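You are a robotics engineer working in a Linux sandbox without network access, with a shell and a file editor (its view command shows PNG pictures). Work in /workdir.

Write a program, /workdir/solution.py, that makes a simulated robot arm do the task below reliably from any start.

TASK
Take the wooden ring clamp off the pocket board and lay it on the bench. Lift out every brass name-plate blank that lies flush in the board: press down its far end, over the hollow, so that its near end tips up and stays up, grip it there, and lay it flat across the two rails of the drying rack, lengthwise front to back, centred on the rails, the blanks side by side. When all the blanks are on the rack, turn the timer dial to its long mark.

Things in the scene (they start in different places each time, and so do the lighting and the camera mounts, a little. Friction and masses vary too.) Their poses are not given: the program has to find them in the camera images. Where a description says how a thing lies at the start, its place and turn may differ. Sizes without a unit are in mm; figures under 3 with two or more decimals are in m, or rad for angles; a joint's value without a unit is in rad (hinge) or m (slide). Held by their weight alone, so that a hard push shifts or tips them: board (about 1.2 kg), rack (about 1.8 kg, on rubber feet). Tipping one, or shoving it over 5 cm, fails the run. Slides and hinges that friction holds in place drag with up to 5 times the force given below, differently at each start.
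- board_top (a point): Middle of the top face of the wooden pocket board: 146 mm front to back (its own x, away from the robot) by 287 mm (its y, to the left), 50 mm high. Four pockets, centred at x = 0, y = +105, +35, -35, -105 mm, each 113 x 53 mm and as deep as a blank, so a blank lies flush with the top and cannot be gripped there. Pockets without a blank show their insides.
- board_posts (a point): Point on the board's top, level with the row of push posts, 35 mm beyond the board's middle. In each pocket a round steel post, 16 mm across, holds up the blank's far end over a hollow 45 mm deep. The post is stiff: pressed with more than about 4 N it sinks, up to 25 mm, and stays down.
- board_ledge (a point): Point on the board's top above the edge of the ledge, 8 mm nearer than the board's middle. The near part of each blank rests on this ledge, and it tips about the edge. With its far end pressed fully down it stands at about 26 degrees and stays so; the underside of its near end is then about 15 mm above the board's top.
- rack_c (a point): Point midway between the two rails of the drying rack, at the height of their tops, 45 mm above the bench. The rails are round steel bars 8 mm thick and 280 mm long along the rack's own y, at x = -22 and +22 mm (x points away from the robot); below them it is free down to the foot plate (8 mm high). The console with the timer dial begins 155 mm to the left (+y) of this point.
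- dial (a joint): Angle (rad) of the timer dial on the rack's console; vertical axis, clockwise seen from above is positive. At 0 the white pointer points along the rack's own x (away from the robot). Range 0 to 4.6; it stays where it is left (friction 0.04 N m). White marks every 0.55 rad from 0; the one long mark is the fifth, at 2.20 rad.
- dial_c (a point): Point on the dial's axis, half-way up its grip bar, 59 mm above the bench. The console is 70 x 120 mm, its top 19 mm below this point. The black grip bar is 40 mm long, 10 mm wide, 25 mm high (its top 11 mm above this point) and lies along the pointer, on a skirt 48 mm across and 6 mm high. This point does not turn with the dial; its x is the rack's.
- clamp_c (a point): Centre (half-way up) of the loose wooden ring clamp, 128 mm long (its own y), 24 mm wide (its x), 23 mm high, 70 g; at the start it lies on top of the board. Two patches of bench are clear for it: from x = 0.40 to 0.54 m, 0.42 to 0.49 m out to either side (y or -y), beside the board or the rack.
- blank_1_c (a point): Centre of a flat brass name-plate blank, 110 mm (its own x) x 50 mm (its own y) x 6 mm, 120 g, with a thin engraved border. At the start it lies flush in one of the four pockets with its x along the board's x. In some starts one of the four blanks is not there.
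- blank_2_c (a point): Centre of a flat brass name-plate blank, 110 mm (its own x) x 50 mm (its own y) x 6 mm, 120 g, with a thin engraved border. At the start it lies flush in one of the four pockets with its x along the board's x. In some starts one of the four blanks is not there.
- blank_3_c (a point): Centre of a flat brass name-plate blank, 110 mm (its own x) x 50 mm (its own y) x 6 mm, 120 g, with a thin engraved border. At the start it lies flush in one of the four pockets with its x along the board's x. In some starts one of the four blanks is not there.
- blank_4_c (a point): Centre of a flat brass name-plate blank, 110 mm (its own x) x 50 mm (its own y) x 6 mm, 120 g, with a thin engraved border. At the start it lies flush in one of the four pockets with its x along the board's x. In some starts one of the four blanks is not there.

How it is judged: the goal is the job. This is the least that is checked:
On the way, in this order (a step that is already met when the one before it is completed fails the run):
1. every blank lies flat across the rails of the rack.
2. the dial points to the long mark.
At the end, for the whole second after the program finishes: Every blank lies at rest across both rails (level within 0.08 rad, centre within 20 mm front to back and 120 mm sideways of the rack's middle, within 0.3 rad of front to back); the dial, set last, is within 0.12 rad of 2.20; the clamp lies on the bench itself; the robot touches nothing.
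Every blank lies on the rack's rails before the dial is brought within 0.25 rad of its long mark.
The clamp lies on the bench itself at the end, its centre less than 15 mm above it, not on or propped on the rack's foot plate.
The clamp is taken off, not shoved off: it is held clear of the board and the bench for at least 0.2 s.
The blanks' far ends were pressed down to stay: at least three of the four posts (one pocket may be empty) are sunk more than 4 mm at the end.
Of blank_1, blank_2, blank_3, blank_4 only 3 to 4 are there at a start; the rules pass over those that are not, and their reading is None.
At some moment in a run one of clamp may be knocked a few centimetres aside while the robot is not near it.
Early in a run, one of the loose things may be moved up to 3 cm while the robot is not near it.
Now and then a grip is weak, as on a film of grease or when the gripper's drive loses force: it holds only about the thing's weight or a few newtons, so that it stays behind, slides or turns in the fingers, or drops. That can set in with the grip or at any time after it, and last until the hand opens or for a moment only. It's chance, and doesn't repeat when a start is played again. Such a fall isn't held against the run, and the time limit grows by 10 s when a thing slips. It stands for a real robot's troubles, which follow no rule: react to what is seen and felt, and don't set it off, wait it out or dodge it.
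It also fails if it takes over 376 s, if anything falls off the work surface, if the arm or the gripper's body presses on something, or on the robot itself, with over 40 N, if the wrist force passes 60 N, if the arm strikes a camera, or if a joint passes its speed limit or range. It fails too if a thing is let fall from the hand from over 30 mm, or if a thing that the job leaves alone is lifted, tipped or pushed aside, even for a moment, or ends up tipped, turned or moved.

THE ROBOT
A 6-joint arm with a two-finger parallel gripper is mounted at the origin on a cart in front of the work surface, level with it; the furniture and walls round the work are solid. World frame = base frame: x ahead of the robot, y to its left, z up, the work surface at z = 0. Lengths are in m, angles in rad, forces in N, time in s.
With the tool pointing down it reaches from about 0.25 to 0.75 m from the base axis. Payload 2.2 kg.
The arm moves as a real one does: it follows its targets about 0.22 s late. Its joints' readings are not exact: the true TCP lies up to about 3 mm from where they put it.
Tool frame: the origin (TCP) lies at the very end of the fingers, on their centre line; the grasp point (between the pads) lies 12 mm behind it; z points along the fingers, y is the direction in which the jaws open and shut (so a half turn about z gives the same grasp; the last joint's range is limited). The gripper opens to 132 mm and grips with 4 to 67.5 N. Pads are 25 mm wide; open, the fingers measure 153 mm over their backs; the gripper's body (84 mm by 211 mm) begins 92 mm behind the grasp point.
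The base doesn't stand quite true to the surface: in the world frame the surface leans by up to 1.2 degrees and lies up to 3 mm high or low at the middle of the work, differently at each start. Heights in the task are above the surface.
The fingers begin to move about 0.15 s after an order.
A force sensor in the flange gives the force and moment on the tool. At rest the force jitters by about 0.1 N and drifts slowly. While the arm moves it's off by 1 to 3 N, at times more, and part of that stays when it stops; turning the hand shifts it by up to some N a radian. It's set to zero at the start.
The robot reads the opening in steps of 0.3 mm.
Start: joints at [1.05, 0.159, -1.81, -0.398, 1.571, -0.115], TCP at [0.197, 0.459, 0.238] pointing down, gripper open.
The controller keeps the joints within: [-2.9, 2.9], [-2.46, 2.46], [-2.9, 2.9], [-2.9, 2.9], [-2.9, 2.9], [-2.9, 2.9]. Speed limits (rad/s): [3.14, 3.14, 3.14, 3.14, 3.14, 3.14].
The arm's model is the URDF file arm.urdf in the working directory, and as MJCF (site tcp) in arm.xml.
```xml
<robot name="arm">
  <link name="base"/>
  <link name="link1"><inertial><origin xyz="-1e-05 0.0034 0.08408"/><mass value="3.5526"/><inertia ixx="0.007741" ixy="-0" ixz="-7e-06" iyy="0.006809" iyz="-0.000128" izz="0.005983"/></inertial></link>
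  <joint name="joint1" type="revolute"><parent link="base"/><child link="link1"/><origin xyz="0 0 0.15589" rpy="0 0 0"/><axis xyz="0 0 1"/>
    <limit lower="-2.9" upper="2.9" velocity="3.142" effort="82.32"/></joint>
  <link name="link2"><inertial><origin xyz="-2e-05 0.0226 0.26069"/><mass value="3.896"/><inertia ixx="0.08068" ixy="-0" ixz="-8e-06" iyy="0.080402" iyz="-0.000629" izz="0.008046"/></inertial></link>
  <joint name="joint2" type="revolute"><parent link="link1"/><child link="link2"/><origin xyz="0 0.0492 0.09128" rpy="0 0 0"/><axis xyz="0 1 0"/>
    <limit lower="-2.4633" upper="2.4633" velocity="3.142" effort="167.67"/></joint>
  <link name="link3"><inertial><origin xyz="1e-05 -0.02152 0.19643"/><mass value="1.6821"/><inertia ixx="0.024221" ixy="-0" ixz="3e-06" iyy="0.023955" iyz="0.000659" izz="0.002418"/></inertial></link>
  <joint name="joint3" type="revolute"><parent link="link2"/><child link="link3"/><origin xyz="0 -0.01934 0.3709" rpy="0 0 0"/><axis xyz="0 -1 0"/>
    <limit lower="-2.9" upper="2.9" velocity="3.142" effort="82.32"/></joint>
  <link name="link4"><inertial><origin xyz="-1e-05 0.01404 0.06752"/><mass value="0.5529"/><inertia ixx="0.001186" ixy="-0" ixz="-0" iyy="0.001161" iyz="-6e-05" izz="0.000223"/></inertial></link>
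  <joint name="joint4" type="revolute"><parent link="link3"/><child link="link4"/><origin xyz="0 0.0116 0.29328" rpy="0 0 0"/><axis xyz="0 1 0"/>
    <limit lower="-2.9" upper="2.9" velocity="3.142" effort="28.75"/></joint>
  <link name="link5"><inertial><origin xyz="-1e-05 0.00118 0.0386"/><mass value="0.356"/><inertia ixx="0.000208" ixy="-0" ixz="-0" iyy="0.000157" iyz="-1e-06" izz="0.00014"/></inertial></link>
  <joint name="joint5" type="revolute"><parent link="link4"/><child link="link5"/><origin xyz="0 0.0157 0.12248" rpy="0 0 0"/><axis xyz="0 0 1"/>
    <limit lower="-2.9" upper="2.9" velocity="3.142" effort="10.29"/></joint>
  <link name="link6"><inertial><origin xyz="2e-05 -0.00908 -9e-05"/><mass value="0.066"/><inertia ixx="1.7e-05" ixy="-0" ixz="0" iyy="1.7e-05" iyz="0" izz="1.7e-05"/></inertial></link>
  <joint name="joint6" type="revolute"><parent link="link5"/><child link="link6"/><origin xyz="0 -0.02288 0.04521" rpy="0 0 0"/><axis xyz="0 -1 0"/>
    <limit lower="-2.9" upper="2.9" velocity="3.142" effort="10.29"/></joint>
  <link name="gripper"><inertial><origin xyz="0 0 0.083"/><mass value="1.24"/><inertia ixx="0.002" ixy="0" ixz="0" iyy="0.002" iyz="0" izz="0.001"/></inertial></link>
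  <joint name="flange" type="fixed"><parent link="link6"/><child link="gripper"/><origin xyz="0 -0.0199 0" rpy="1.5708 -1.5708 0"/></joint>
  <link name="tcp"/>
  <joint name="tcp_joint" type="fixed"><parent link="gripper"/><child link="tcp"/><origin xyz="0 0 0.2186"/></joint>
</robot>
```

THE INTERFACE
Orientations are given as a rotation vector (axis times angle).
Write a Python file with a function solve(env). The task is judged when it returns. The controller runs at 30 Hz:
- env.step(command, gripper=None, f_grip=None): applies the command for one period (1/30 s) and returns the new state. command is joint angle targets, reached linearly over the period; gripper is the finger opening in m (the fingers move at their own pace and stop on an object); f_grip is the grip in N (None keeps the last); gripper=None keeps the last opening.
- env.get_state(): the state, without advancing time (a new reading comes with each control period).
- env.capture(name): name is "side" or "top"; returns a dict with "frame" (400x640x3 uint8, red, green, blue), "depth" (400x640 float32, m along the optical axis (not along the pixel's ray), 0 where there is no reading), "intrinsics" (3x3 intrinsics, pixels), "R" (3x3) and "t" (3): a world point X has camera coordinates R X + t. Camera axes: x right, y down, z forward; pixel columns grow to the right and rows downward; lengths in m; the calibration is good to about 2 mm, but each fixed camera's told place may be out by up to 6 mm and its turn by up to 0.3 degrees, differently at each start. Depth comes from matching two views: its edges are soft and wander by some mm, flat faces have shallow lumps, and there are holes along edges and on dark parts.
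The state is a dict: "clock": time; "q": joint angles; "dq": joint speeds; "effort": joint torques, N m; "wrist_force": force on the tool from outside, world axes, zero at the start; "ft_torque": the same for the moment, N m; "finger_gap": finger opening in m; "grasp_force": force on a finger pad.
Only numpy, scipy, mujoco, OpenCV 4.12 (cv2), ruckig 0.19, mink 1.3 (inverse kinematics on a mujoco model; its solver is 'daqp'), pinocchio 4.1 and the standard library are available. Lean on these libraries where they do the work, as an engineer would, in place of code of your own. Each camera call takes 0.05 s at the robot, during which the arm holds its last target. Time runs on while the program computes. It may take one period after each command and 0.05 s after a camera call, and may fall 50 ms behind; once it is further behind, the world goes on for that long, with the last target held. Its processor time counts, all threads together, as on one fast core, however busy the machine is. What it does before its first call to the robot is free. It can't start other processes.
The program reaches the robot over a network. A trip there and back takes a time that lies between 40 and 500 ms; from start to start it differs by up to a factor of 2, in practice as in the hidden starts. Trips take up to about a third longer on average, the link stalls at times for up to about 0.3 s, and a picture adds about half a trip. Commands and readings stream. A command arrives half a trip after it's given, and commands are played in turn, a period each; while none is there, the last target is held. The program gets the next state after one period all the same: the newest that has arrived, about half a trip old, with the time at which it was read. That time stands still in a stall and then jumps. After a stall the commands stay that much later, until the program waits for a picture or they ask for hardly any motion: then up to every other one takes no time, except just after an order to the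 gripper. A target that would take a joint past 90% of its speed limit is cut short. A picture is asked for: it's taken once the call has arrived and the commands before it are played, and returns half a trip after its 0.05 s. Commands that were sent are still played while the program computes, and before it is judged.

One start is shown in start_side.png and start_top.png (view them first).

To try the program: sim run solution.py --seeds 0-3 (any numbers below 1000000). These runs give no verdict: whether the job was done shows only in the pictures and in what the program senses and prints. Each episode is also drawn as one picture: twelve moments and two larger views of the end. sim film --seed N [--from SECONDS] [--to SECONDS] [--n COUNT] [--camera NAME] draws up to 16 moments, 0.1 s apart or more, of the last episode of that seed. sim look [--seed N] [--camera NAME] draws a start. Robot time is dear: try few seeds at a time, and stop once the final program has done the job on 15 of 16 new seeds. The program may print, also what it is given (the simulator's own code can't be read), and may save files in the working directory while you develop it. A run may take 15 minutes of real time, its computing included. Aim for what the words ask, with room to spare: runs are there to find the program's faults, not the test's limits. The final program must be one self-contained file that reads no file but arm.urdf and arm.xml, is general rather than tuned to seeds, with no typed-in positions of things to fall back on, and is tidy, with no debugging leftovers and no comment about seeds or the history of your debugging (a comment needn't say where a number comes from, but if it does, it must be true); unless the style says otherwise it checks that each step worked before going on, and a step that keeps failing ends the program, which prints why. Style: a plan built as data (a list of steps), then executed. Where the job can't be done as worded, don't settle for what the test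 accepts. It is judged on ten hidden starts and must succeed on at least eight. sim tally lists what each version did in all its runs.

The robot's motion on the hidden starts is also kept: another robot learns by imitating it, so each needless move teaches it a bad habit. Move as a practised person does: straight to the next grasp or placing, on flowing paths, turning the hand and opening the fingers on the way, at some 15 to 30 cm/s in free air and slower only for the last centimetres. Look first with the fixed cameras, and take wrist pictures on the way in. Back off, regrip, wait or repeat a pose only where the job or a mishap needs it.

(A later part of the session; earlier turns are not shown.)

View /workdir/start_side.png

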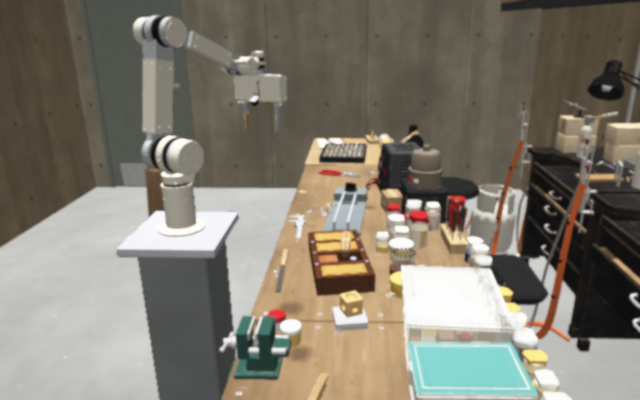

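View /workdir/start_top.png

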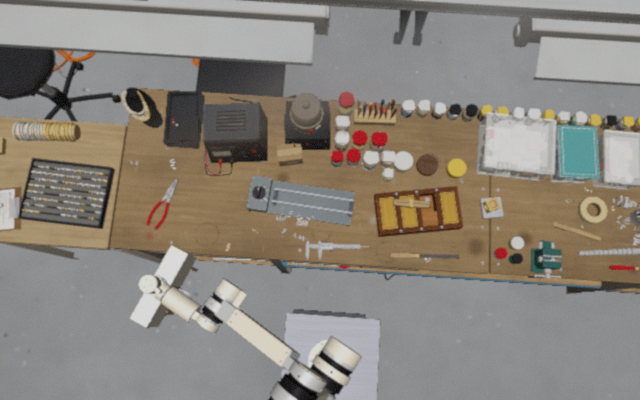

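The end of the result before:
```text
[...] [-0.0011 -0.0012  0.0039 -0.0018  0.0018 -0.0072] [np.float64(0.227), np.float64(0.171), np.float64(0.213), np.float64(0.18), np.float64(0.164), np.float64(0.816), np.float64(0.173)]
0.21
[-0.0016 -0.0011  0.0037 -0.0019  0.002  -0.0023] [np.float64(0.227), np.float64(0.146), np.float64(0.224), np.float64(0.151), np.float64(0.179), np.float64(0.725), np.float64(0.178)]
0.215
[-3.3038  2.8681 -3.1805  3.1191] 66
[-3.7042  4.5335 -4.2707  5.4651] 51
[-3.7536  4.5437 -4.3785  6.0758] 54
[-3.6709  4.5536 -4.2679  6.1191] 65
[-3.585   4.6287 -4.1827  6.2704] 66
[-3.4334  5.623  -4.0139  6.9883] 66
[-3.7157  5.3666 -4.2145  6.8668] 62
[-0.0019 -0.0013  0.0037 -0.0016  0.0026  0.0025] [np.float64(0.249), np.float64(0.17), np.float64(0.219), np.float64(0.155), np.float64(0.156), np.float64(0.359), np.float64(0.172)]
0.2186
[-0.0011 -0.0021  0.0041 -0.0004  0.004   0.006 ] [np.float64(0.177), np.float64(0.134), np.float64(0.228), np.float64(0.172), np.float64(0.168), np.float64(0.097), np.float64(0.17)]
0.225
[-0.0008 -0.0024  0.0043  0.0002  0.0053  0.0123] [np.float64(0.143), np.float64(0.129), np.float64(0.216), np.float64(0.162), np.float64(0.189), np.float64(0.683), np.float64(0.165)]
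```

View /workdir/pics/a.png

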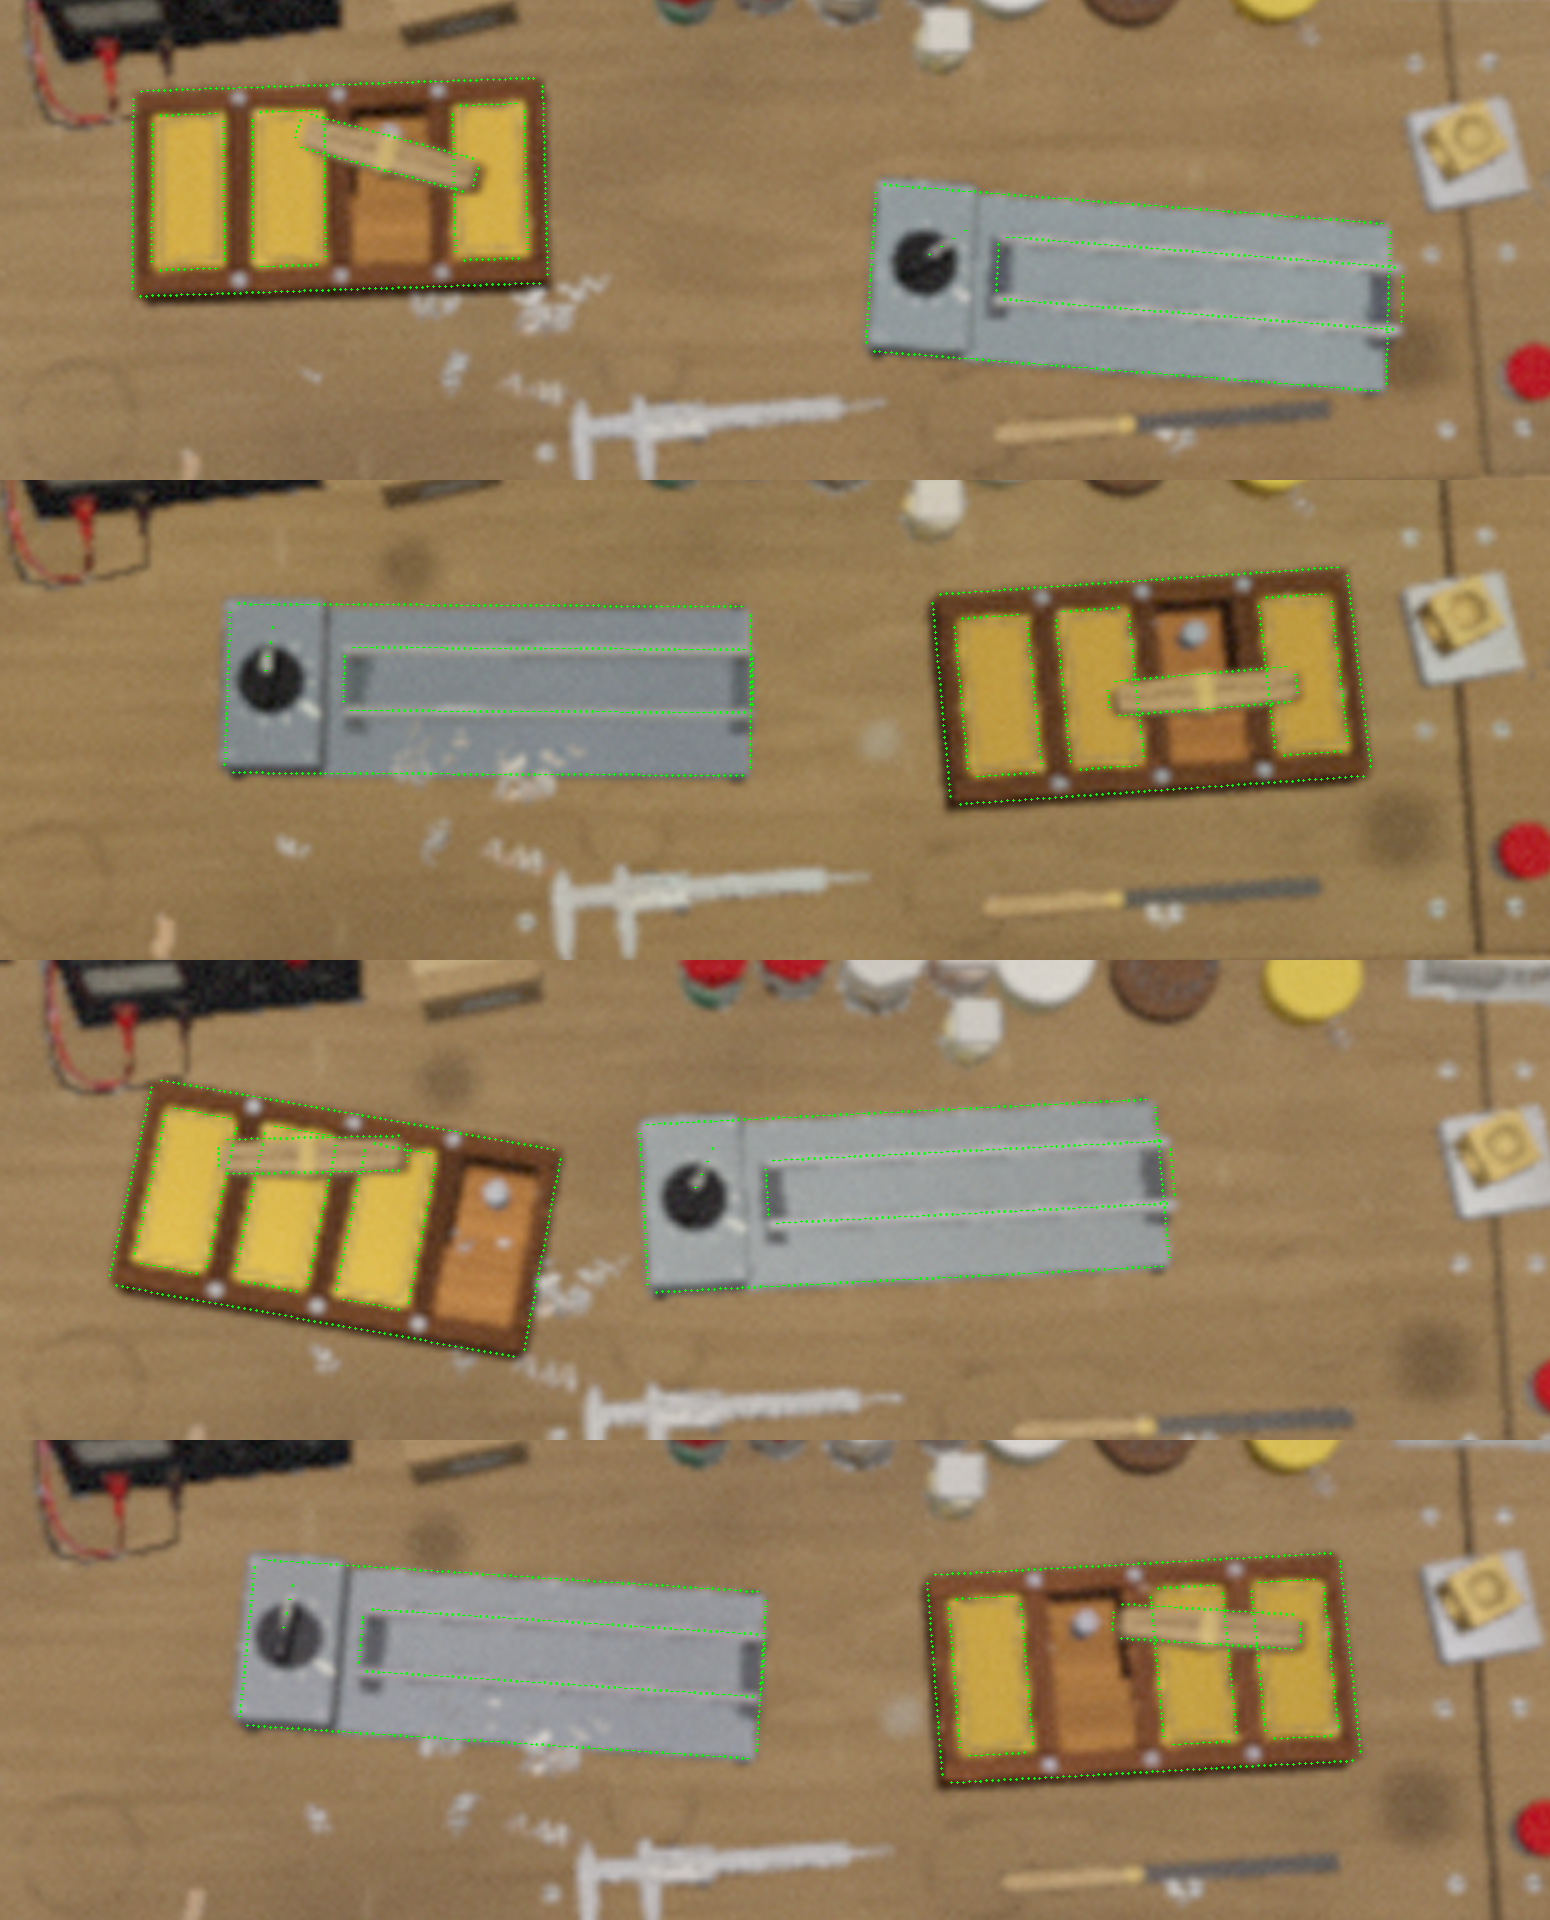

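```bash
cd /workdir; sed -i 's/(0.053, 0.211), 0.215/(0.053, 0.211), 0.2186/' dev/p1.py
cat >> dev/p1.py <<'E'
# Motion.
DT = 1 / 30
CRUISE, CREEP = 0.27, 0.015  # m/s in free air, and when feeling for contact
TURN_RADIUS = 0.18  # m of path that a radian of turning counts as
ATTEMPTS = 4

E
cat > dev/p3.py <<'E'

# ---------------------------------------------------------------- the arm

Reading = namedtuple("Reading", "clock position force")


def hand(pose, z, pitch=0.0):
    return np.array([pose[0], pose[1], z, pose[2], pitch])


def raised(hand_pose, dz):
    return hand_pose + (0, 0, dz, 0, 0)


def rounded_path(corners, radius):
    """A dense path with rounded corners, its running length, and that length at each corner."""
    def length(d):
        return np.linalg.norm(d * (1, 1, 1, TURN_RADIUS, TURN_RADIUS), axis=-1)

    u = np.linspace(0, 1, 21)[:, None]
    points, marks = [corners[0]], [0]
    for before, corner, after in zip(corners, corners[1:], corners[2:]):
        entry, leave = (corner + d * min(0.5, radius / max(length(d), 1e-9))
                        for d in (before - corner, after - corner))
        marks.append(len(points) + len(u) // 2)
        points += list((1 - u) ** 2 * entry + 2 * u * (1 - u) * corner + u ** 2 * leave)
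    points = np.array(points + [corners[-1]])
    along = np.r_[0, np.cumsum(length(np.diff(points, axis=0)))]
    return points, along, along[marks]


class Arm:
    """Streams hand poses, given in the bench frame, to the joints."""

    def __init__(self, env, bench):
        self.env, self.bench = env, bench
        model = mujoco.MjModel.from_xml_path("arm.xml")
        self.commanded, self.measured = mink.Configuration(model), mink.Configuration(model)
        self.task = mink.FrameTask("tcp", "site", position_cost=1.0, orientation_cost=0.3)
        self.limits = [mink.ConfigurationLimit(model, min_distance_from_limits=0.02)]
        self.readings = deque(maxlen=60)
        self.opening = self.grip_force = None
        self.state = env.get_state()
        self.commanded.update(self.state["q"])

    @staticmethod
    def _tcp(configuration):
        T = configuration.get_transform_frame_to_world("tcp", "site").as_matrix()
        return T[:3, 3], T[:3, :3]

    def measured_tcp(self):
        """Position and rotation of the TCP in the base frame, by the newest joint readings."""
        self.measured.update(self.state["q"])
        return self._tcp(self.measured)

    @property
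    def pose(self):
        """The hand pose last commanded."""
        position, rotation = self._tcp(self.commanded)
        R, q = self.bench.R.T @ rotation, self.commanded.q
        yaw = np.unwrap([q[0] - q[5], np.arctan2(R[1, 0], R[0, 0])])[1]
        return np.r_[self.bench.from_base(position), yaw, -np.arcsin(R[2, 0])]

    def tick(self, pose=None):
        """One control period, going to `pose` or holding still."""
        if pose is not None:
            R = self.bench.R @ Rotation.from_euler("ZYX", [*pose[3:], np.pi]).as_matrix()
            self.task.set_target(mink.SE3.from_rotation_and_translation(
                mink.SO3.from_matrix(R), self.bench.to_base(pose[:3])))
            for _ in range(2):
                self.commanded.integrate_inplace(mink.solve_ik(
                    self.commanded, [self.task], 1.0, "daqp", 1e-7, limits=self.limits), 1.0)
        self.state = self.env.step(self.commanded.q, self.opening, self.grip_force)
        if not self.readings or self.state["clock"] > self.readings[-1].clock:
            self.readings.append(Reading(self.state["clock"],
                                         self.bench.from_base(self.measured_tcp()[0]),
                                         self.state["wrist_force"]))

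    def wait(self, done, timeout):
        for _ in range(int(timeout / DT)):
            if done():
                return True
            self.tick()
        return False

    def arrive(self, tolerance):
        """Let the lagging arm come within `tolerance` of its target."""
        target = self.pose[:3]
        self.wait(lambda: np.linalg.norm(self.readings[-1].position - target) < tolerance, 1.2)

    def glide(self, *waypoints, speed=CRUISE, end_speed=0.0, openings=None, abort=None):
        """One flowing move through the waypoints; False if `abort` braked it on the way.

        `openings` maps a waypoint's number (0 is the start) to the finger opening ordered there.
        """
        points, along, marks = rounded_path([self.pose, *waypoints], 0.06)
        generator, now, out = ruckig.Ruckig(1, DT), ruckig.InputParameter(1), ruckig.OutputParameter(1)
        now.max_velocity, now.max_acceleration, now.max_jerk = [speed], [0.6], [5.0]
        now.target_position, now.target_velocity = [along[-1]], [end_speed]
        moving, whole = True, True
        while moving:
            if whole and abort and abort():
                whole = False
                now.control_interface, now.target_velocity = ruckig.ControlInterface.Velocity, [0.0]
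            moving = generator.update(now, out) == ruckig.Result.Working
            out.pass_to_input(now)
            s = out.new_position[0]
            for number, opening in (openings or {}).items():
                if s >= marks[number]:
                    self.opening = opening
            self.tick(np.array([np.interp(s, along, column) for column in points.T]))
        return whole

    def push_up(self, threshold):
        """The reading at which the upward force began to rise, if it just rose by `threshold`."""
        recent = list(self.readings)[-16:]
        force = np.array([r.force[2] for r in recent])
        force -= np.median(force[:-6])
        if force[-2:].min() < threshold:
            return None
        return recent[np.flatnonzero(force < threshold / 2)[-1]]

    def feel_down(self, floor, speed=CREEP, threshold=2.5):
        """Creep down until the hand meets something; returns where the TCP was then, or None."""
        pose = self.pose
        for _ in range(int((max(pose[2] - floor, 0) / speed + 0.9) / DT)):
            pose[2] = max(floor, pose[2] - speed * DT)
            self.tick(pose)
            contact = self.push_up(threshold)
            if contact:
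                return contact.position
        return None

    def holds(self, width):
        return abs(self.state["finger_gap"] - width) < 0.006

    def close_on(self, width, force):
        """Close the fingers; True if they stop on something `width` wide."""
        self.opening, self.grip_force = 0.0, force
        self.wait(lambda: self.state["grasp_force"] > 0.7 * force
                  or self.state["finger_gap"] < width - 0.007, 1.5)
        return self.holds(width)

    def release(self, extra):
        gap = self.state["finger_gap"]
        self.opening = gap + extra
        self.wait(lambda: self.state["finger_gap"] > gap + 0.002, 1.5)

E
cat > dev/p4.py <<'E'
def solve(env):
    B=Bench();A=Arm(env,B);H=HandEye()
    def look():
        s=env.capture('top');A.state=env.get_state();H.add(s,*A.measured_tcp());print('cal',H.correction.round(4),np.abs(A.state['dq']).max().round(3));return View(s,B,H.correction)
    a=env.capture('top');B.level([a,env.capture('side')]);H.add(a,*A.measured_tcp());v=View(a,B,H.correction)
    bd=find_board(v);rk=find_rack(v);cl,z=find_clamp(v,bd,v);print(bd,rk,cl,B.R[:,2])
    g=hand(cl+(0,0,np.pi/2),z+.008)
    A.glide(raised(g,.08),g,openings={0:.06});A.arrive(.004);print('clamp',A.close_on(.024,30),A.state['finger_gap']);look()
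    p=hand((.47,np.sign(bd[1])*.47,0),.008)
    A.glide(raised(g,.05),raised(p,.1),raised(p,.01),end_speed=CREEP);c=A.feel_down(0);print('clampdown',c)
    A.tick(np.r_[p[:2],c[2],p[3:]]);A.release(.012);v=look();bd=find_board(v);rk=find_rack(v);print(bd,rk)
    ys=full_pockets(v,bd)
    for i,y in enumerate(ys):
        p=hand(part(bd,.038,y),BOARD_TOP);u=A.pose;u[2]=.105
        A.glide(u,raised(p,.055),raised(p,.008),end_speed=CREEP,openings={1:0.})
        env.mark('press');c=A.feel_down(.04);print('touch',c)
        p[2]=c[2]-.014;A.glide(p,speed=.02,end_speed=.005);print(A.feel_down(c[2]-.021,.005,8))
        g=hand(part(bd,-.038,y),c[2]+.003);u=A.pose;u[2]=.08
        A.glide(u,raised(g,.027),g,speed=.1,openings={1:.068});A.arrive(.002);env.mark('grip');print(A.close_on(.05,50),A.state['finger_gap']);look()
        p=hand(part(rk,-.040,.068*((len(ys)-1)/2-i)),RAIL_TOP-.005,-FULL_TILT)
        A.glide(raised(g,.11),raised(p,.12));env.capture('side')
        A.glide(raised(p,.01),end_speed=CREEP);env.mark('place');c=A.feel_down(.032);print('place',c)
        if c is not None:A.tick(np.r_[p[:2],c[2],p[3:]])
        A.release(.008);v=look();print(refine_board(v,bd),refine_rack(v,rk))
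    d=read_dial(v,rk);print('dial',d)
    g=hand(part(rk,0,DIAL_Y)-(0,0,d),.054);u=A.pose;u[2]=.11
    A.glide(u,raised(g,.055),g,openings={1:.04});A.arrive(.002);env.mark('dial');print(A.close_on(.01,30),A.state['finger_gap'])
    g[3]=rk[2]-2.2;A.glide(g);A.wait(lambda:False,.7);A.release(.02);u=raised(g,.08);u[0]=.33
    A.glide(raised(g,.06),u);A.arrive(.001);v=look();rk=refine_rack(v,rk);print(rk,read_dial(v,rk))
E
cat > dev/wrap.py <<'E'

_solve=solve
def solve(env):
    import pickle,time
    np.set_printoptions(precision=4,suppress=True,linewidth=200)
    class W:
        log=[];pics=[];marks=[]
        def step(s,q,g=None,f=None):
            r=env.step(q,g,f);s.log.append((q.copy(),g,r));return r
        def get_state(s):return env.get_state()
        def capture(s,n):
            c=env.capture(n);s.pics.append((n,c,env.get_state(),len(s.log)));return c
        def mark(s,m):s.marks.append((m,len(s.log)))
    w=W()
    try:_solve(w)
    finally:
        n='data/r_%d.pkl'%(w.pics[0][1]['t'][0]*1e7%100000);print('saved',n)
        pickle.dump((w.log,w.pics,w.marks),open('/workdir/'+n,'wb'))
E
cat dev/p[1-4].py > solution.py; cat solution.py dev/wrap.py > dev/run.py; sim run dev/run.py --seeds 4 --film
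```

```text
seed 4: ran (74.11 s, 0.5 s of it while the program computed)
  peaks (forces smoothed over 0.04 s; joint_speed as a share of its limit): {'wrist_N': 31.64, 'joint_speed': 0.48}
  printed:
    [ 0.5449  0.1282 -0.0599] [ 0.4998 -0.3196 -0.0829] [ 0.5777  0.1144 -0.0784] [0.0118 0.0017 0.9999]
    clamp True 0.024374999999999997
    cal [-0.0027 -0.0011  0.0025 -0.0014  0.0004  0.0038] 0.002
    clampdown [0.47   0.47   0.0081]
    cal [-0.0052  0.0011  0.0011 -0.0045 -0.0031  0.0037] 0.011
    [ 0.5472  0.128  -0.059 ] [ 0.5211 -0.3288 -0.0822]
    touch [0.5914 0.2308 0.0548]
    [0.5935 0.2308 0.0443]
    True 0.0494
    cal [-0.0052  0.0005  0.0022 -0.0035 -0.0026  0.0041] 0.001
    place [ 0.4903 -0.2243  0.0486]
    cal [-0.0043 -0.0005  0.0034 -0.0025 -0.0007  0.0058] 0.008
    [ 0.5481  0.1269 -0.0572] [ 0.5229 -0.3298 -0.0786]
    touch [0.5875 0.1604 0.0547]
    [0.5904 0.1612 0.0441]
    True 0.049075
    cal [-0.0044 -0.0007  0.0035 -0.0021 -0.0008  0.0055] 0.002
    place [ 0.4846 -0.2921  0.0483]
    cal [-0.0041 -0.0005  0.0034 -0.0024 -0.0005  0.0057] 0.007
    [ 0.5499  0.1277 -0.0671] [ 0.5227 -0.33   -0.0789]
    touch [0.5833 0.0902 0.0556]
    [0.5867 0.0909 0.0445]
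    True 0.0494
    cal [-0.004  -0.0007  0.0034 -0.0023 -0.0003  0.0055] 0.002
    place [ 0.479  -0.3599  0.0493]
    cal [-0.0037 -0.0008  0.0035 -0.0022  0.0001  0.0059] 0.008
    [ 0.5521  0.1274 -0.0603] [ 0.5227 -0.3301 -0.0799]
    touch [0.5802 0.0207 0.0551]
    [0.5831 0.0206 0.0453]
    True 0.049075
    cal [-0.0035 -0.0007  0.0035 -0.0024  0.0005  0.0059] 0.002
    place [ 0.4734 -0.4278  0.0502]
    cal [-0.0032 -0.0005  0.0036 -0.0027  0.0009  0.0059] 0.006
    [ 0.5472  0.128  -0.059 ] [ 0.5226 -0.3301 -0.0791]
    dial 0.6800000000000012
    True 0.00975
    cal [-0.003  -0.0004  0.0036 -0.003   0.0013  0.0059] 0.002
    [ 0.5226 -0.3299 -0.0764] 2.2300000000000026
    saved data/r_51068.pkl
seed 4 drawn, picture: /workdir/pics/film_6_4.png
1 run
```

```bash
cd /workdir; cat > dev/lg.py <<'E'
import sys,pickle,cv2,numpy as np;sys.path[:0]=['.','dev']
import probe as P
np.set_printoptions(precision=4,suppress=True,linewidth=200)
def fk(q):
    P.cfg.update(q);T=P.cfg.get_transform_frame_to_world('tcp','site').as_matrix();return T[:3,3],T[:3,:3]
def load(n): return pickle.load(open(f'data/r_{n}.pkl','rb'))
def show(log,a,b,k):
    for i in range(a,min(b,len(log)),k):
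        q,g,s=log[i];print(i,round(s['clock'],2),(fk(q)[0]*1e3).round(1),(fk(s['q'])[0]*1e3).round(1),s['wrist_force'].round(1),s['ft_torque'].round(2),round(s['finger_gap']*1e3,1),round(s['grasp_force']))
def sheet(pics,idx=None,cols=3):
    o=[]
    for i,(n,c,s,k) in enumerate(pics):
        if idx is not None and i not in idx: continue
        if n=='top': im=cv2.resize(c['frame'][135:295,190:510,::-1],(640,320),interpolation=cv2.INTER_CUBIC)
        else:
            u=c['intrinsics']@(c['R']@fk(s['q'])[0]+c['t']);im=cv2.resize(cv2.getRectSubPix(c['frame'],(200,100),tuple(u[:2]/u[2]+(0,20)))[...,::-1],(640,320),interpolation=cv2.INTER_CUBIC)
        cv2.putText(im,f"{i} t={s['clock']:.1f} k={k}",(5,20),0,.6,(0,255,0),2);o.append(im)
    o+=[0*o[0]]*(-len(o)%cols)
    cv2.imwrite('pics/a.png',np.vstack([np.hstack(o[k:k+cols]) for k in range(0,len(o),cols)]))
E
python - <<'E'
from dev.lg import *
log,pics,marks=load(51068);print(marks);sheet(pics)
show(log,marks[0][1]-5,marks[0][1]+125,3);print();show(log,marks[1][1],marks[1][1]+60,4);print();show(log,marks[2][1]-6,marks[2][1]+60,3);print();show(log,marks[-1][1],marks[-1][1]+110,6)
E
```

View /workdir/pics/a.png

```text
[('press', 311), ('grip', 431), ('place', 556), ('press', 665), ('grip', 785), ('place', 910), ('press', 1019), ('grip', 1148), ('place', 1273), ('press', 1381), ('grip', 1498), ('place', 1625), ('dial', 1743)]
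306 12.43 [592.1 230.7  59.6] [561.7 295.6 106.4] [-0.4  5.7 -0.4] [ 0.17 -0.04 -0.07] 0.3 0
309 12.53 [592.  230.7  56.9] [574.4 272.6 106.8] [0.2 4.8 0.2] [ 0.11 -0.01 -0.07] 0.3 0
312 12.64 [592.  230.7  55.7] [586.4 252.7 102.2] [0.8 5.8 2. ] [ 0.09 -0.07 -0.06] 0.3 0
315 12.74 [592.  230.6  54.2] [590.3 241.4  87.1] [-0.2  6.2 -0. ] [ 0.11 -0.05 -0.06] 0.3 0
318 12.83 [592.  230.6  52.7] [590.5 235.9  72.9] [ 1.   6.1 -1.2] [ 0.14 -0.04 -0.06] 0.3 0
321 12.94 [592.  230.6  51.2] [590.9 233.   63.1] [-0.1  5.9 -0.5] [ 0.15 -0.02 -0.06] 0.3 0
324 13.03 [592.  230.6  49.7] [591.5 232.1  59.4] [0.5 6.6 0.2] [ 0.17 -0.03 -0.07] 0.3 0
327 13.12 [591.9 230.6  48.2] [592.  231.5  57.3] [0.5 6.5 0. ] [ 0.17 -0.03 -0.07] 0.3 0
330 13.24 [591.9 230.6  46.7] [592.1 231.1  55.2] [0.2 6.8 0.4] [ 0.18 -0.02 -0.07] 0.3 0
333 13.34 [591.9 230.6  45.2] [592.1 230.9  53.5] [-0.1  6.8  0.7] [ 0.17 -0.03 -0.06] 0.3 0
336 13.43 [591.9 230.6  44.2] [592.6 231.   52.8] [-0.4  6.8  4.9] [ 0.11  0.26 -0.07] 0.3 2
339 13.51 [591.9 230.6  42.8] [592.9 231.1  52. ] [-0.1  6.3  5.1] [ 0.13  0.17 -0.07] 0.3 2
342 13.6 [591.8 230.6  40.8] [593.1 231.   50.7] [0.8 6.8 5.5] [ 0.2  -0.09 -0.06] 0.3 3
345 13.73 [591.8 230.6  39.5] [593.4 231.   48.8] [1.4 6.7 5.5] [ 0.2  -0.19 -0.07] 0.3 3
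348 13.8 [591.8 230.6  39.2] [593.4 231.   47.9] [1.7 6.6 5.6] [ 0.18 -0.24 -0.06] 0.3 3
351 13.94 [591.8 230.6  38.7] [593.6 230.9  46.2] [2.1 6.3 5.7] [ 0.17 -0.33 -0.06] 0.3 3
354 14.03 [591.8 230.6  38.2] [593.7 230.9  45.2] [1.9 6.4 6. ] [ 0.15 -0.35 -0.06] 0.3 3
357 14.12 [591.8 230.6  37.7] [593.8 230.9  43.6] [2.3 6.9 5.7] [ 0.2  -0.43 -0.06] 0.3 3
360 14.24 [591.8 230.6  37.2] [594.4 231.   42.8] [ 1.2  5.9 10.1] [ 0.05 -0.1  -0.06] 0.3 5
363 14.3 [591.8 230.6  36.7] [594.7 231.   42.7] [ 0.6  5.7 11.1] [-0.    0.05 -0.05] 0.3 5
366 14.43 [591.8 230.6  36.4] [594.9 231.1  42.5] [-3.   4.8 16.2] [-0.21  0.99 -0.04] 0.3 7
369 14.51 [591.8 230.6  38.3] [595.  231.2  42.4] [-4.9  4.3 18.6] [-0.3   1.5  -0.04] 0.3 8
372 14.63 [591.9 230.6  45.5] [595.1 231.2  42.2] [-6.9  4.3 22.8] [-0.39  2.   -0.03] 0.3 10
375 14.74 [592.  230.7  55.3] [595.4 231.3  42.2] [-7.6  3.5 24.1] [-0.52  2.13 -0.03] 0.3 10
378 14.83 [590.7 230.8  65.2] [595.7 231.3  42.2] [-7.7  3.1 25.5] [-0.61  2.2  -0.02] 0.3 11
381 14.93 [584.5 231.1  72.9] [595.7 231.3  42.2] [-7.7  3.2 25.3] [-0.61  2.21 -0.03] 0.3 11
384 15.01 [575.7 231.7  77.5] [595.6 231.3  42.2] [-4.9  4.  24.9] [-0.4   1.55 -0.04] 0.3 11
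387 15.14 [566.1 232.2  80.1] [591.9 230.3  43.7] [3.2 6.8 2. ] [ 0.21 -0.54 -0.06] 0.3 2
390 15.23 [556.2 232.8  81.4] [588.  229.1  47.6] [ 0.6  6.1 -1.3] [ 0.17 -0.03 -0.06] 0.3 0
393 15.33 [546.2 233.4  82. ] [587.9 229.1  59.3] [ 1.2  5.8 -1.1] [ 0.17 -0.02 -0.06] 0.3 0
396 15.42 [536.2 234.   81.9] [587.6 229.   69.6] [1.3 6.4 1.7] [ 0.2  -0.09 -0.07] 3.6 0
399 15.54 [526.4 234.6  80.4] [578.7 228.3  75.9] [0.9 5.6 0.3] [ 0.16 -0.07 -0.06] 33.5 0
402 15.64 [517.9 235.1  75.6] [567.6 229.1  77.5] [0.6 6.3 0.3] [ 0.17 -0.03 -0.05] 59.8 0
405 15.72 [516.3 235.1  66.1] [560.3 230.   79. ] [0.5 6.  0.3] [ 0.18 -0.04 -0.06] 66.3 0
408 15.83 [516.2 235.1  59.2] [549.  231.   80.4] [-0.1  6.6  0.1] [ 0.17 -0.03 -0.06] 67.9 0
411 15.93 [516.2 235.1  57.4] [539.2 231.6  80.6] [0.8 6.6 0. ] [ 0.18 -0.03 -0.06] 67.9 0
414 15.98 [516.2 235.1  57.4] [534.3 232.   80.2] [ 0.2  6.1 -0.2] [ 0.18 -0.03 -0.07] 67.9 0
417 16.13 [516.2 235.1  57.4] [522.2 232.9  75.3] [ 0.1  6.4 -0.7] [ 0.19  0.   -0.06] 67.9 0
420 16.22 [516.2 235.1  57.4] [519.8 233.8  72.7] [-0.2  6.4  0.5] [ 0.18  0.01 -0.06] 67.9 0
423 16.34 [516.2 235.1  57.4] [518.1 234.5  65.7] [ 0.1  6.3 -0.4] [ 0.17 -0.02 -0.06] 67.9 0
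426 16.44 [516.2 235.1  57.4] [516.9 234.6  60.9] [0.2 6.5 0.1] [ 0.18 -0.02 -0.07] 67.9 0
429 16.52 [516.2 235.1  57.4] [516.6 234.7  59.3] [0.3 6.4 0.2] [ 0.19 -0.02 -0.06] 67.9 0
432 16.64 [516.2 235.1  57.4] [516.5 235.   58.3] [0.8 6.3 0.2] [ 0.18 -0.05 -0.06] 67.9 0
435 16.74 [516.2 235.1  57.4] [516.4 235.1  57.9] [0.6 6.8 0.1] [ 0.17 -0.03 -0.06] 67.9 0

431 16.57 [516.2 235.1  57.4] [516.6 234.9  58.7] [0.5 6.5 0.2] [ 0.2  -0.03 -0.06] 67.9 0
435 16.74 [516.2 235.1  57.4] [516.4 235.1  57.9] [0.6 6.8 0.1] [ 0.17 -0.03 -0.06] 67.9 0
439 16.85 [516.2 235.1  57.4] [516.3 235.1  57.7] [0.5 6.3 0.3] [ 0.18 -0.02 -0.07] 67.9 0
443 17.0 [516.2 235.1  57.4] [516.2 235.1  57.5] [0.3 6.6 0.3] [ 0.17 -0.03 -0.06] 67.9 0
447 17.14 [516.2 235.1  57.4] [516.1 235.2  57.4] [0.8 6.6 0.2] [ 0.17 -0.08 -0.03] 49.4 50
451 17.74 [516.2 235.1  59.4] [516.1 235.2  57.4] [0.4 6.4 0.1] [ 0.21 -0.02 -0.04] 49.1 50
455 17.91 [516.3 235.2  70.6] [516.1 235.2  57.4] [0.3 6.7 0.5] [ 0.21 -0.02 -0.04] 49.1 50
459 18.03 [516.6 235.2  92.4] [516.1 235.2  57.4] [0.3 6.8 0.2] [ 0.21 -0.02 -0.04] 49.1 50
463 18.16 [516.9 234.4 124.4] [516.1 235.2  57.4] [0.2 6.7 0. ] [ 0.22 -0.02 -0.04] 49.1 50
467 18.27 [516.4 218.2 155.4] [515.5 234.9  57.4] [2.2 6.2 0.7] [ 0.23 -0.47 -0.06] 49.1 50
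471 18.43 [514.6 185.1 166.3] [512.2 234.6  69.2] [-0.3  7.7 -1.7] [0.46 0.01 0.02] 49.1 50
475 18.57 [512.6 149.7 166.1] [513.2 234.9  90.5] [-0.4  6.5 -2.4] [ 0.19 -0.01 -0.08] 49.1 50
479 18.7 [510.6 114.3 165.6] [513.2 234.1 119.8] [-0.2  8.2 -0.7] [ 0.34 -0.01 -0.07] 49.1 50
483 18.83 [508.6  78.9 165.1] [516.4 219.4 149.3] [1.8 7.7 0.6] [ 0.32 -0.09 -0.06] 49.1 50
487 18.98 [506.6  43.5 164.6] [513.8 187.9 161.1] [ 0.1  6.6 -0.5] [ 0.21  0.09 -0.06] 49.1 50

550 21.57 [ 490.3 -223.7   56.2] [ 494.5 -226.   142.6] [-1.2  6.8 -2.1] [0.27 0.65 0.02] 49.1 50
553 21.67 [ 490.3 -223.7   51.7] [ 494.5 -226.2  125.4] [-0.4  7.  -2.7] [0.25 0.66 0.02] 49.1 50
556 21.76 [ 490.2 -223.8   50.2] [ 494.2 -226.1  107.2] [-1.   6.4 -3.5] [0.25 0.69 0.02] 49.1 50
559 21.85 [ 490.2 -223.8   48.7] [ 493.5 -225.9   90.8] [-1.4  6.9 -3.9] [0.27 0.72 0.02] 49.1 50
562 21.98 [ 490.2 -223.8   47.2] [ 493.2 -225.9   73.3] [-0.5  6.4 -2.7] [0.26 0.69 0.03] 49.1 50
565 22.07 [ 490.2 -223.8   45.7] [ 492.7 -225.7   62.5] [-0.4  6.3 -3.4] [0.25 0.71 0.02] 49.1 50
568 22.15 [ 490.2 -223.8   44.2] [ 492.4 -225.4   57.2] [-0.1  6.5 -3.7] [0.24 0.69 0.01] 49.1 50
571 22.27 [ 490.2 -223.8   42.7] [ 491.4 -224.6   52.4] [-0.3  6.8 -3.8] [0.26 0.69 0.02] 49.1 50
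574 22.34 [ 490.1 -223.8   41.2] [ 491.1 -224.4   50.9] [-0.1  6.7 -3.4] [0.26 0.68 0.02] 49.1 50
577 22.46 [ 490.1 -223.8   39.7] [ 491.  -224.3   49. ] [-2.5  7.3  1.2] [0.28 0.56 0.05] 49.1 50
580 22.57 [ 490.2 -223.8   49.3] [ 491.6 -224.5   48.7] [-5.2  7.7  7.8] [0.39 0.38 0.11] 49.1 50
583 22.65 [ 490.2 -223.8   49.3] [ 492.  -224.7   48.5] [-7.6  8.4 12.5] [0.48 0.29 0.15] 49.1 50
586 22.77 [ 490.2 -223.8   49.3] [ 492.6 -225.    48.2] [-11.4   9.5  20.6] [0.64 0.16 0.24] 49.4 50
589 22.87 [ 490.2 -223.8   49.3] [ 493.  -225.2   48. ] [-15.1  11.   26.9] [0.98 0.19 0.43] 49.4 50
592 22.98 [ 490.2 -223.8   49.3] [ 493.1 -225.2   48.1] [-9.6  9.7 20.8] [ 0.74 -0.23  0.33] 49.4 50
595 23.57 [ 490.2 -223.8   49.3] [ 490.2 -224.    49.1] [-0.4  6.2 -2.4] [0.24 0.51 0.02] 57.2 0
598 23.69 [ 490.3 -223.7   51.3] [ 490.2 -224.    49.2] [-0.7  6.3 -2.5] [0.24 0.52 0.02] 57.2 0
601 23.79 [ 490.3 -223.7   58.7] [ 490.2 -224.    49.3] [-0.7  6.3 -2.3] [0.24 0.52 0.02] 57.2 0
604 23.89 [ 490.5 -223.7   72.1] [ 490.1 -224.    49.3] [-0.7  6.5 -2.3] [0.24 0.52 0.01] 57.2 0
607 23.98 [ 491.8 -219.6   90.5] [ 490.1 -224.    49.3] [-0.7  6.4 -2.4] [0.24 0.53 0.02] 57.2 0
610 24.09 [ 497.1 -199.2  102.2] [ 490.  -223.9   49.9] [-0.7  6.5 -2.3] [0.24 0.54 0.02] 57.2 0
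613 24.16 [ 503.5 -173.9  105.3] [ 489.9 -223.9   51.6] [-0.1  6.4 -2.6] [0.24 0.54 0.02] 57.2 0

1743 66.46 [ 537.4 -139.3   54. ] [ 537.5 -140.    55.2] [3.6 8.6 0.2] [ 0.23 -0.13 -0.1 ] 40.0 0
1749 66.66 [ 537.4 -139.3   54. ] [ 537.5 -139.5   54.4] [ 3.4  8.5 -0.1] [ 0.22 -0.12 -0.11] 40.0 0
1755 66.82 [ 537.4 -139.3   54. ] [ 537.4 -139.4   54.2] [3.5 8.8 0.2] [ 0.22 -0.12 -0.11] 40.0 0
1761 67.06 [ 537.4 -139.3   54. ] [ 536.9 -139.9   54. ] [-3.   5.2  8. ] [-0.37  1.53  0.02] 9.8 30
1767 67.26 [ 537.4 -139.3   54. ] [ 536.9 -139.9   54. ] [-3.2  5.2  8. ] [-0.46  1.54  0.02] 9.8 30
1773 67.45 [ 537.4 -139.3   54. ] [ 536.9 -139.9   54. ] [-3.3  5.3  8. ] [-0.49  1.54  0.01] 9.8 30
1779 67.65 [ 537.4 -139.3   54. ] [ 536.9 -139.9   54. ] [-2.6  5.8  8.1] [-0.44  1.45  0.04] 9.8 30
1785 67.85 [ 537.4 -139.3   54. ] [ 537.  -139.8   54. ] [-0.6  6.4  6.9] [-0.29  1.01  0.04] 9.8 30
1791 68.06 [ 537.4 -139.3   54. ] [ 537.1 -139.8   54. ] [3.4 6.6 3.4] [-0.13  0.3   0.03] 9.8 30
1797 68.26 [ 537.4 -139.3   54. ] [ 537.3 -139.7   54.1] [7.7 5.8 0.3] [-0.28 -0.42  0.03] 9.8 30
1803 68.46 [ 537.4 -139.3   54. ] [ 537.5 -139.7   54.1] [12.5  3.8 -4.7] [-0.55 -1.37  0.04] 9.8 30
1809 68.66 [ 537.4 -139.3   54. ] [ 537.5 -139.7   54.1] [14.1  2.7 -6.4] [-0.64 -1.63  0.04] 9.8 30
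1815 68.86 [ 537.4 -139.3   54. ] [ 537.5 -139.7   54.1] [14.4  1.8 -6.6] [-0.71 -1.66  0.04] 9.8 30
1821 69.06 [ 537.4 -139.3   54. ] [ 537.5 -139.7   54.1] [15.3  1.1 -6.2] [-0.74 -1.67  0.04] 9.8 30
1827 69.26 [ 537.4 -139.3   54. ] [ 537.5 -139.7   54.1] [15.4  1.2 -6.6] [-0.77 -1.7   0.04] 9.8 30
1833 69.46 [ 537.4 -139.3   54. ] [ 537.5 -139.7   54.1] [15.5  0.7 -6.5] [-0.79 -1.7   0.04] 9.8 30
1839 69.64 [ 537.4 -139.3   54. ] [ 537.5 -139.7   54.1] [15.3  1.1 -6.5] [-0.79 -1.71  0.04] 9.8 30
1845 69.82 [ 537.4 -139.3   54. ] [ 537.6 -139.3   54.2] [10.3  5.2  0.4] [ 0.17 -0.3  -0.11] 15.9 0
1851 70.05 [ 537.5 -139.3   60.2] [ 537.6 -139.3   54.2] [10.4  4.6  0. ] [ 0.12 -0.31 -0.12] 29.6 0
```

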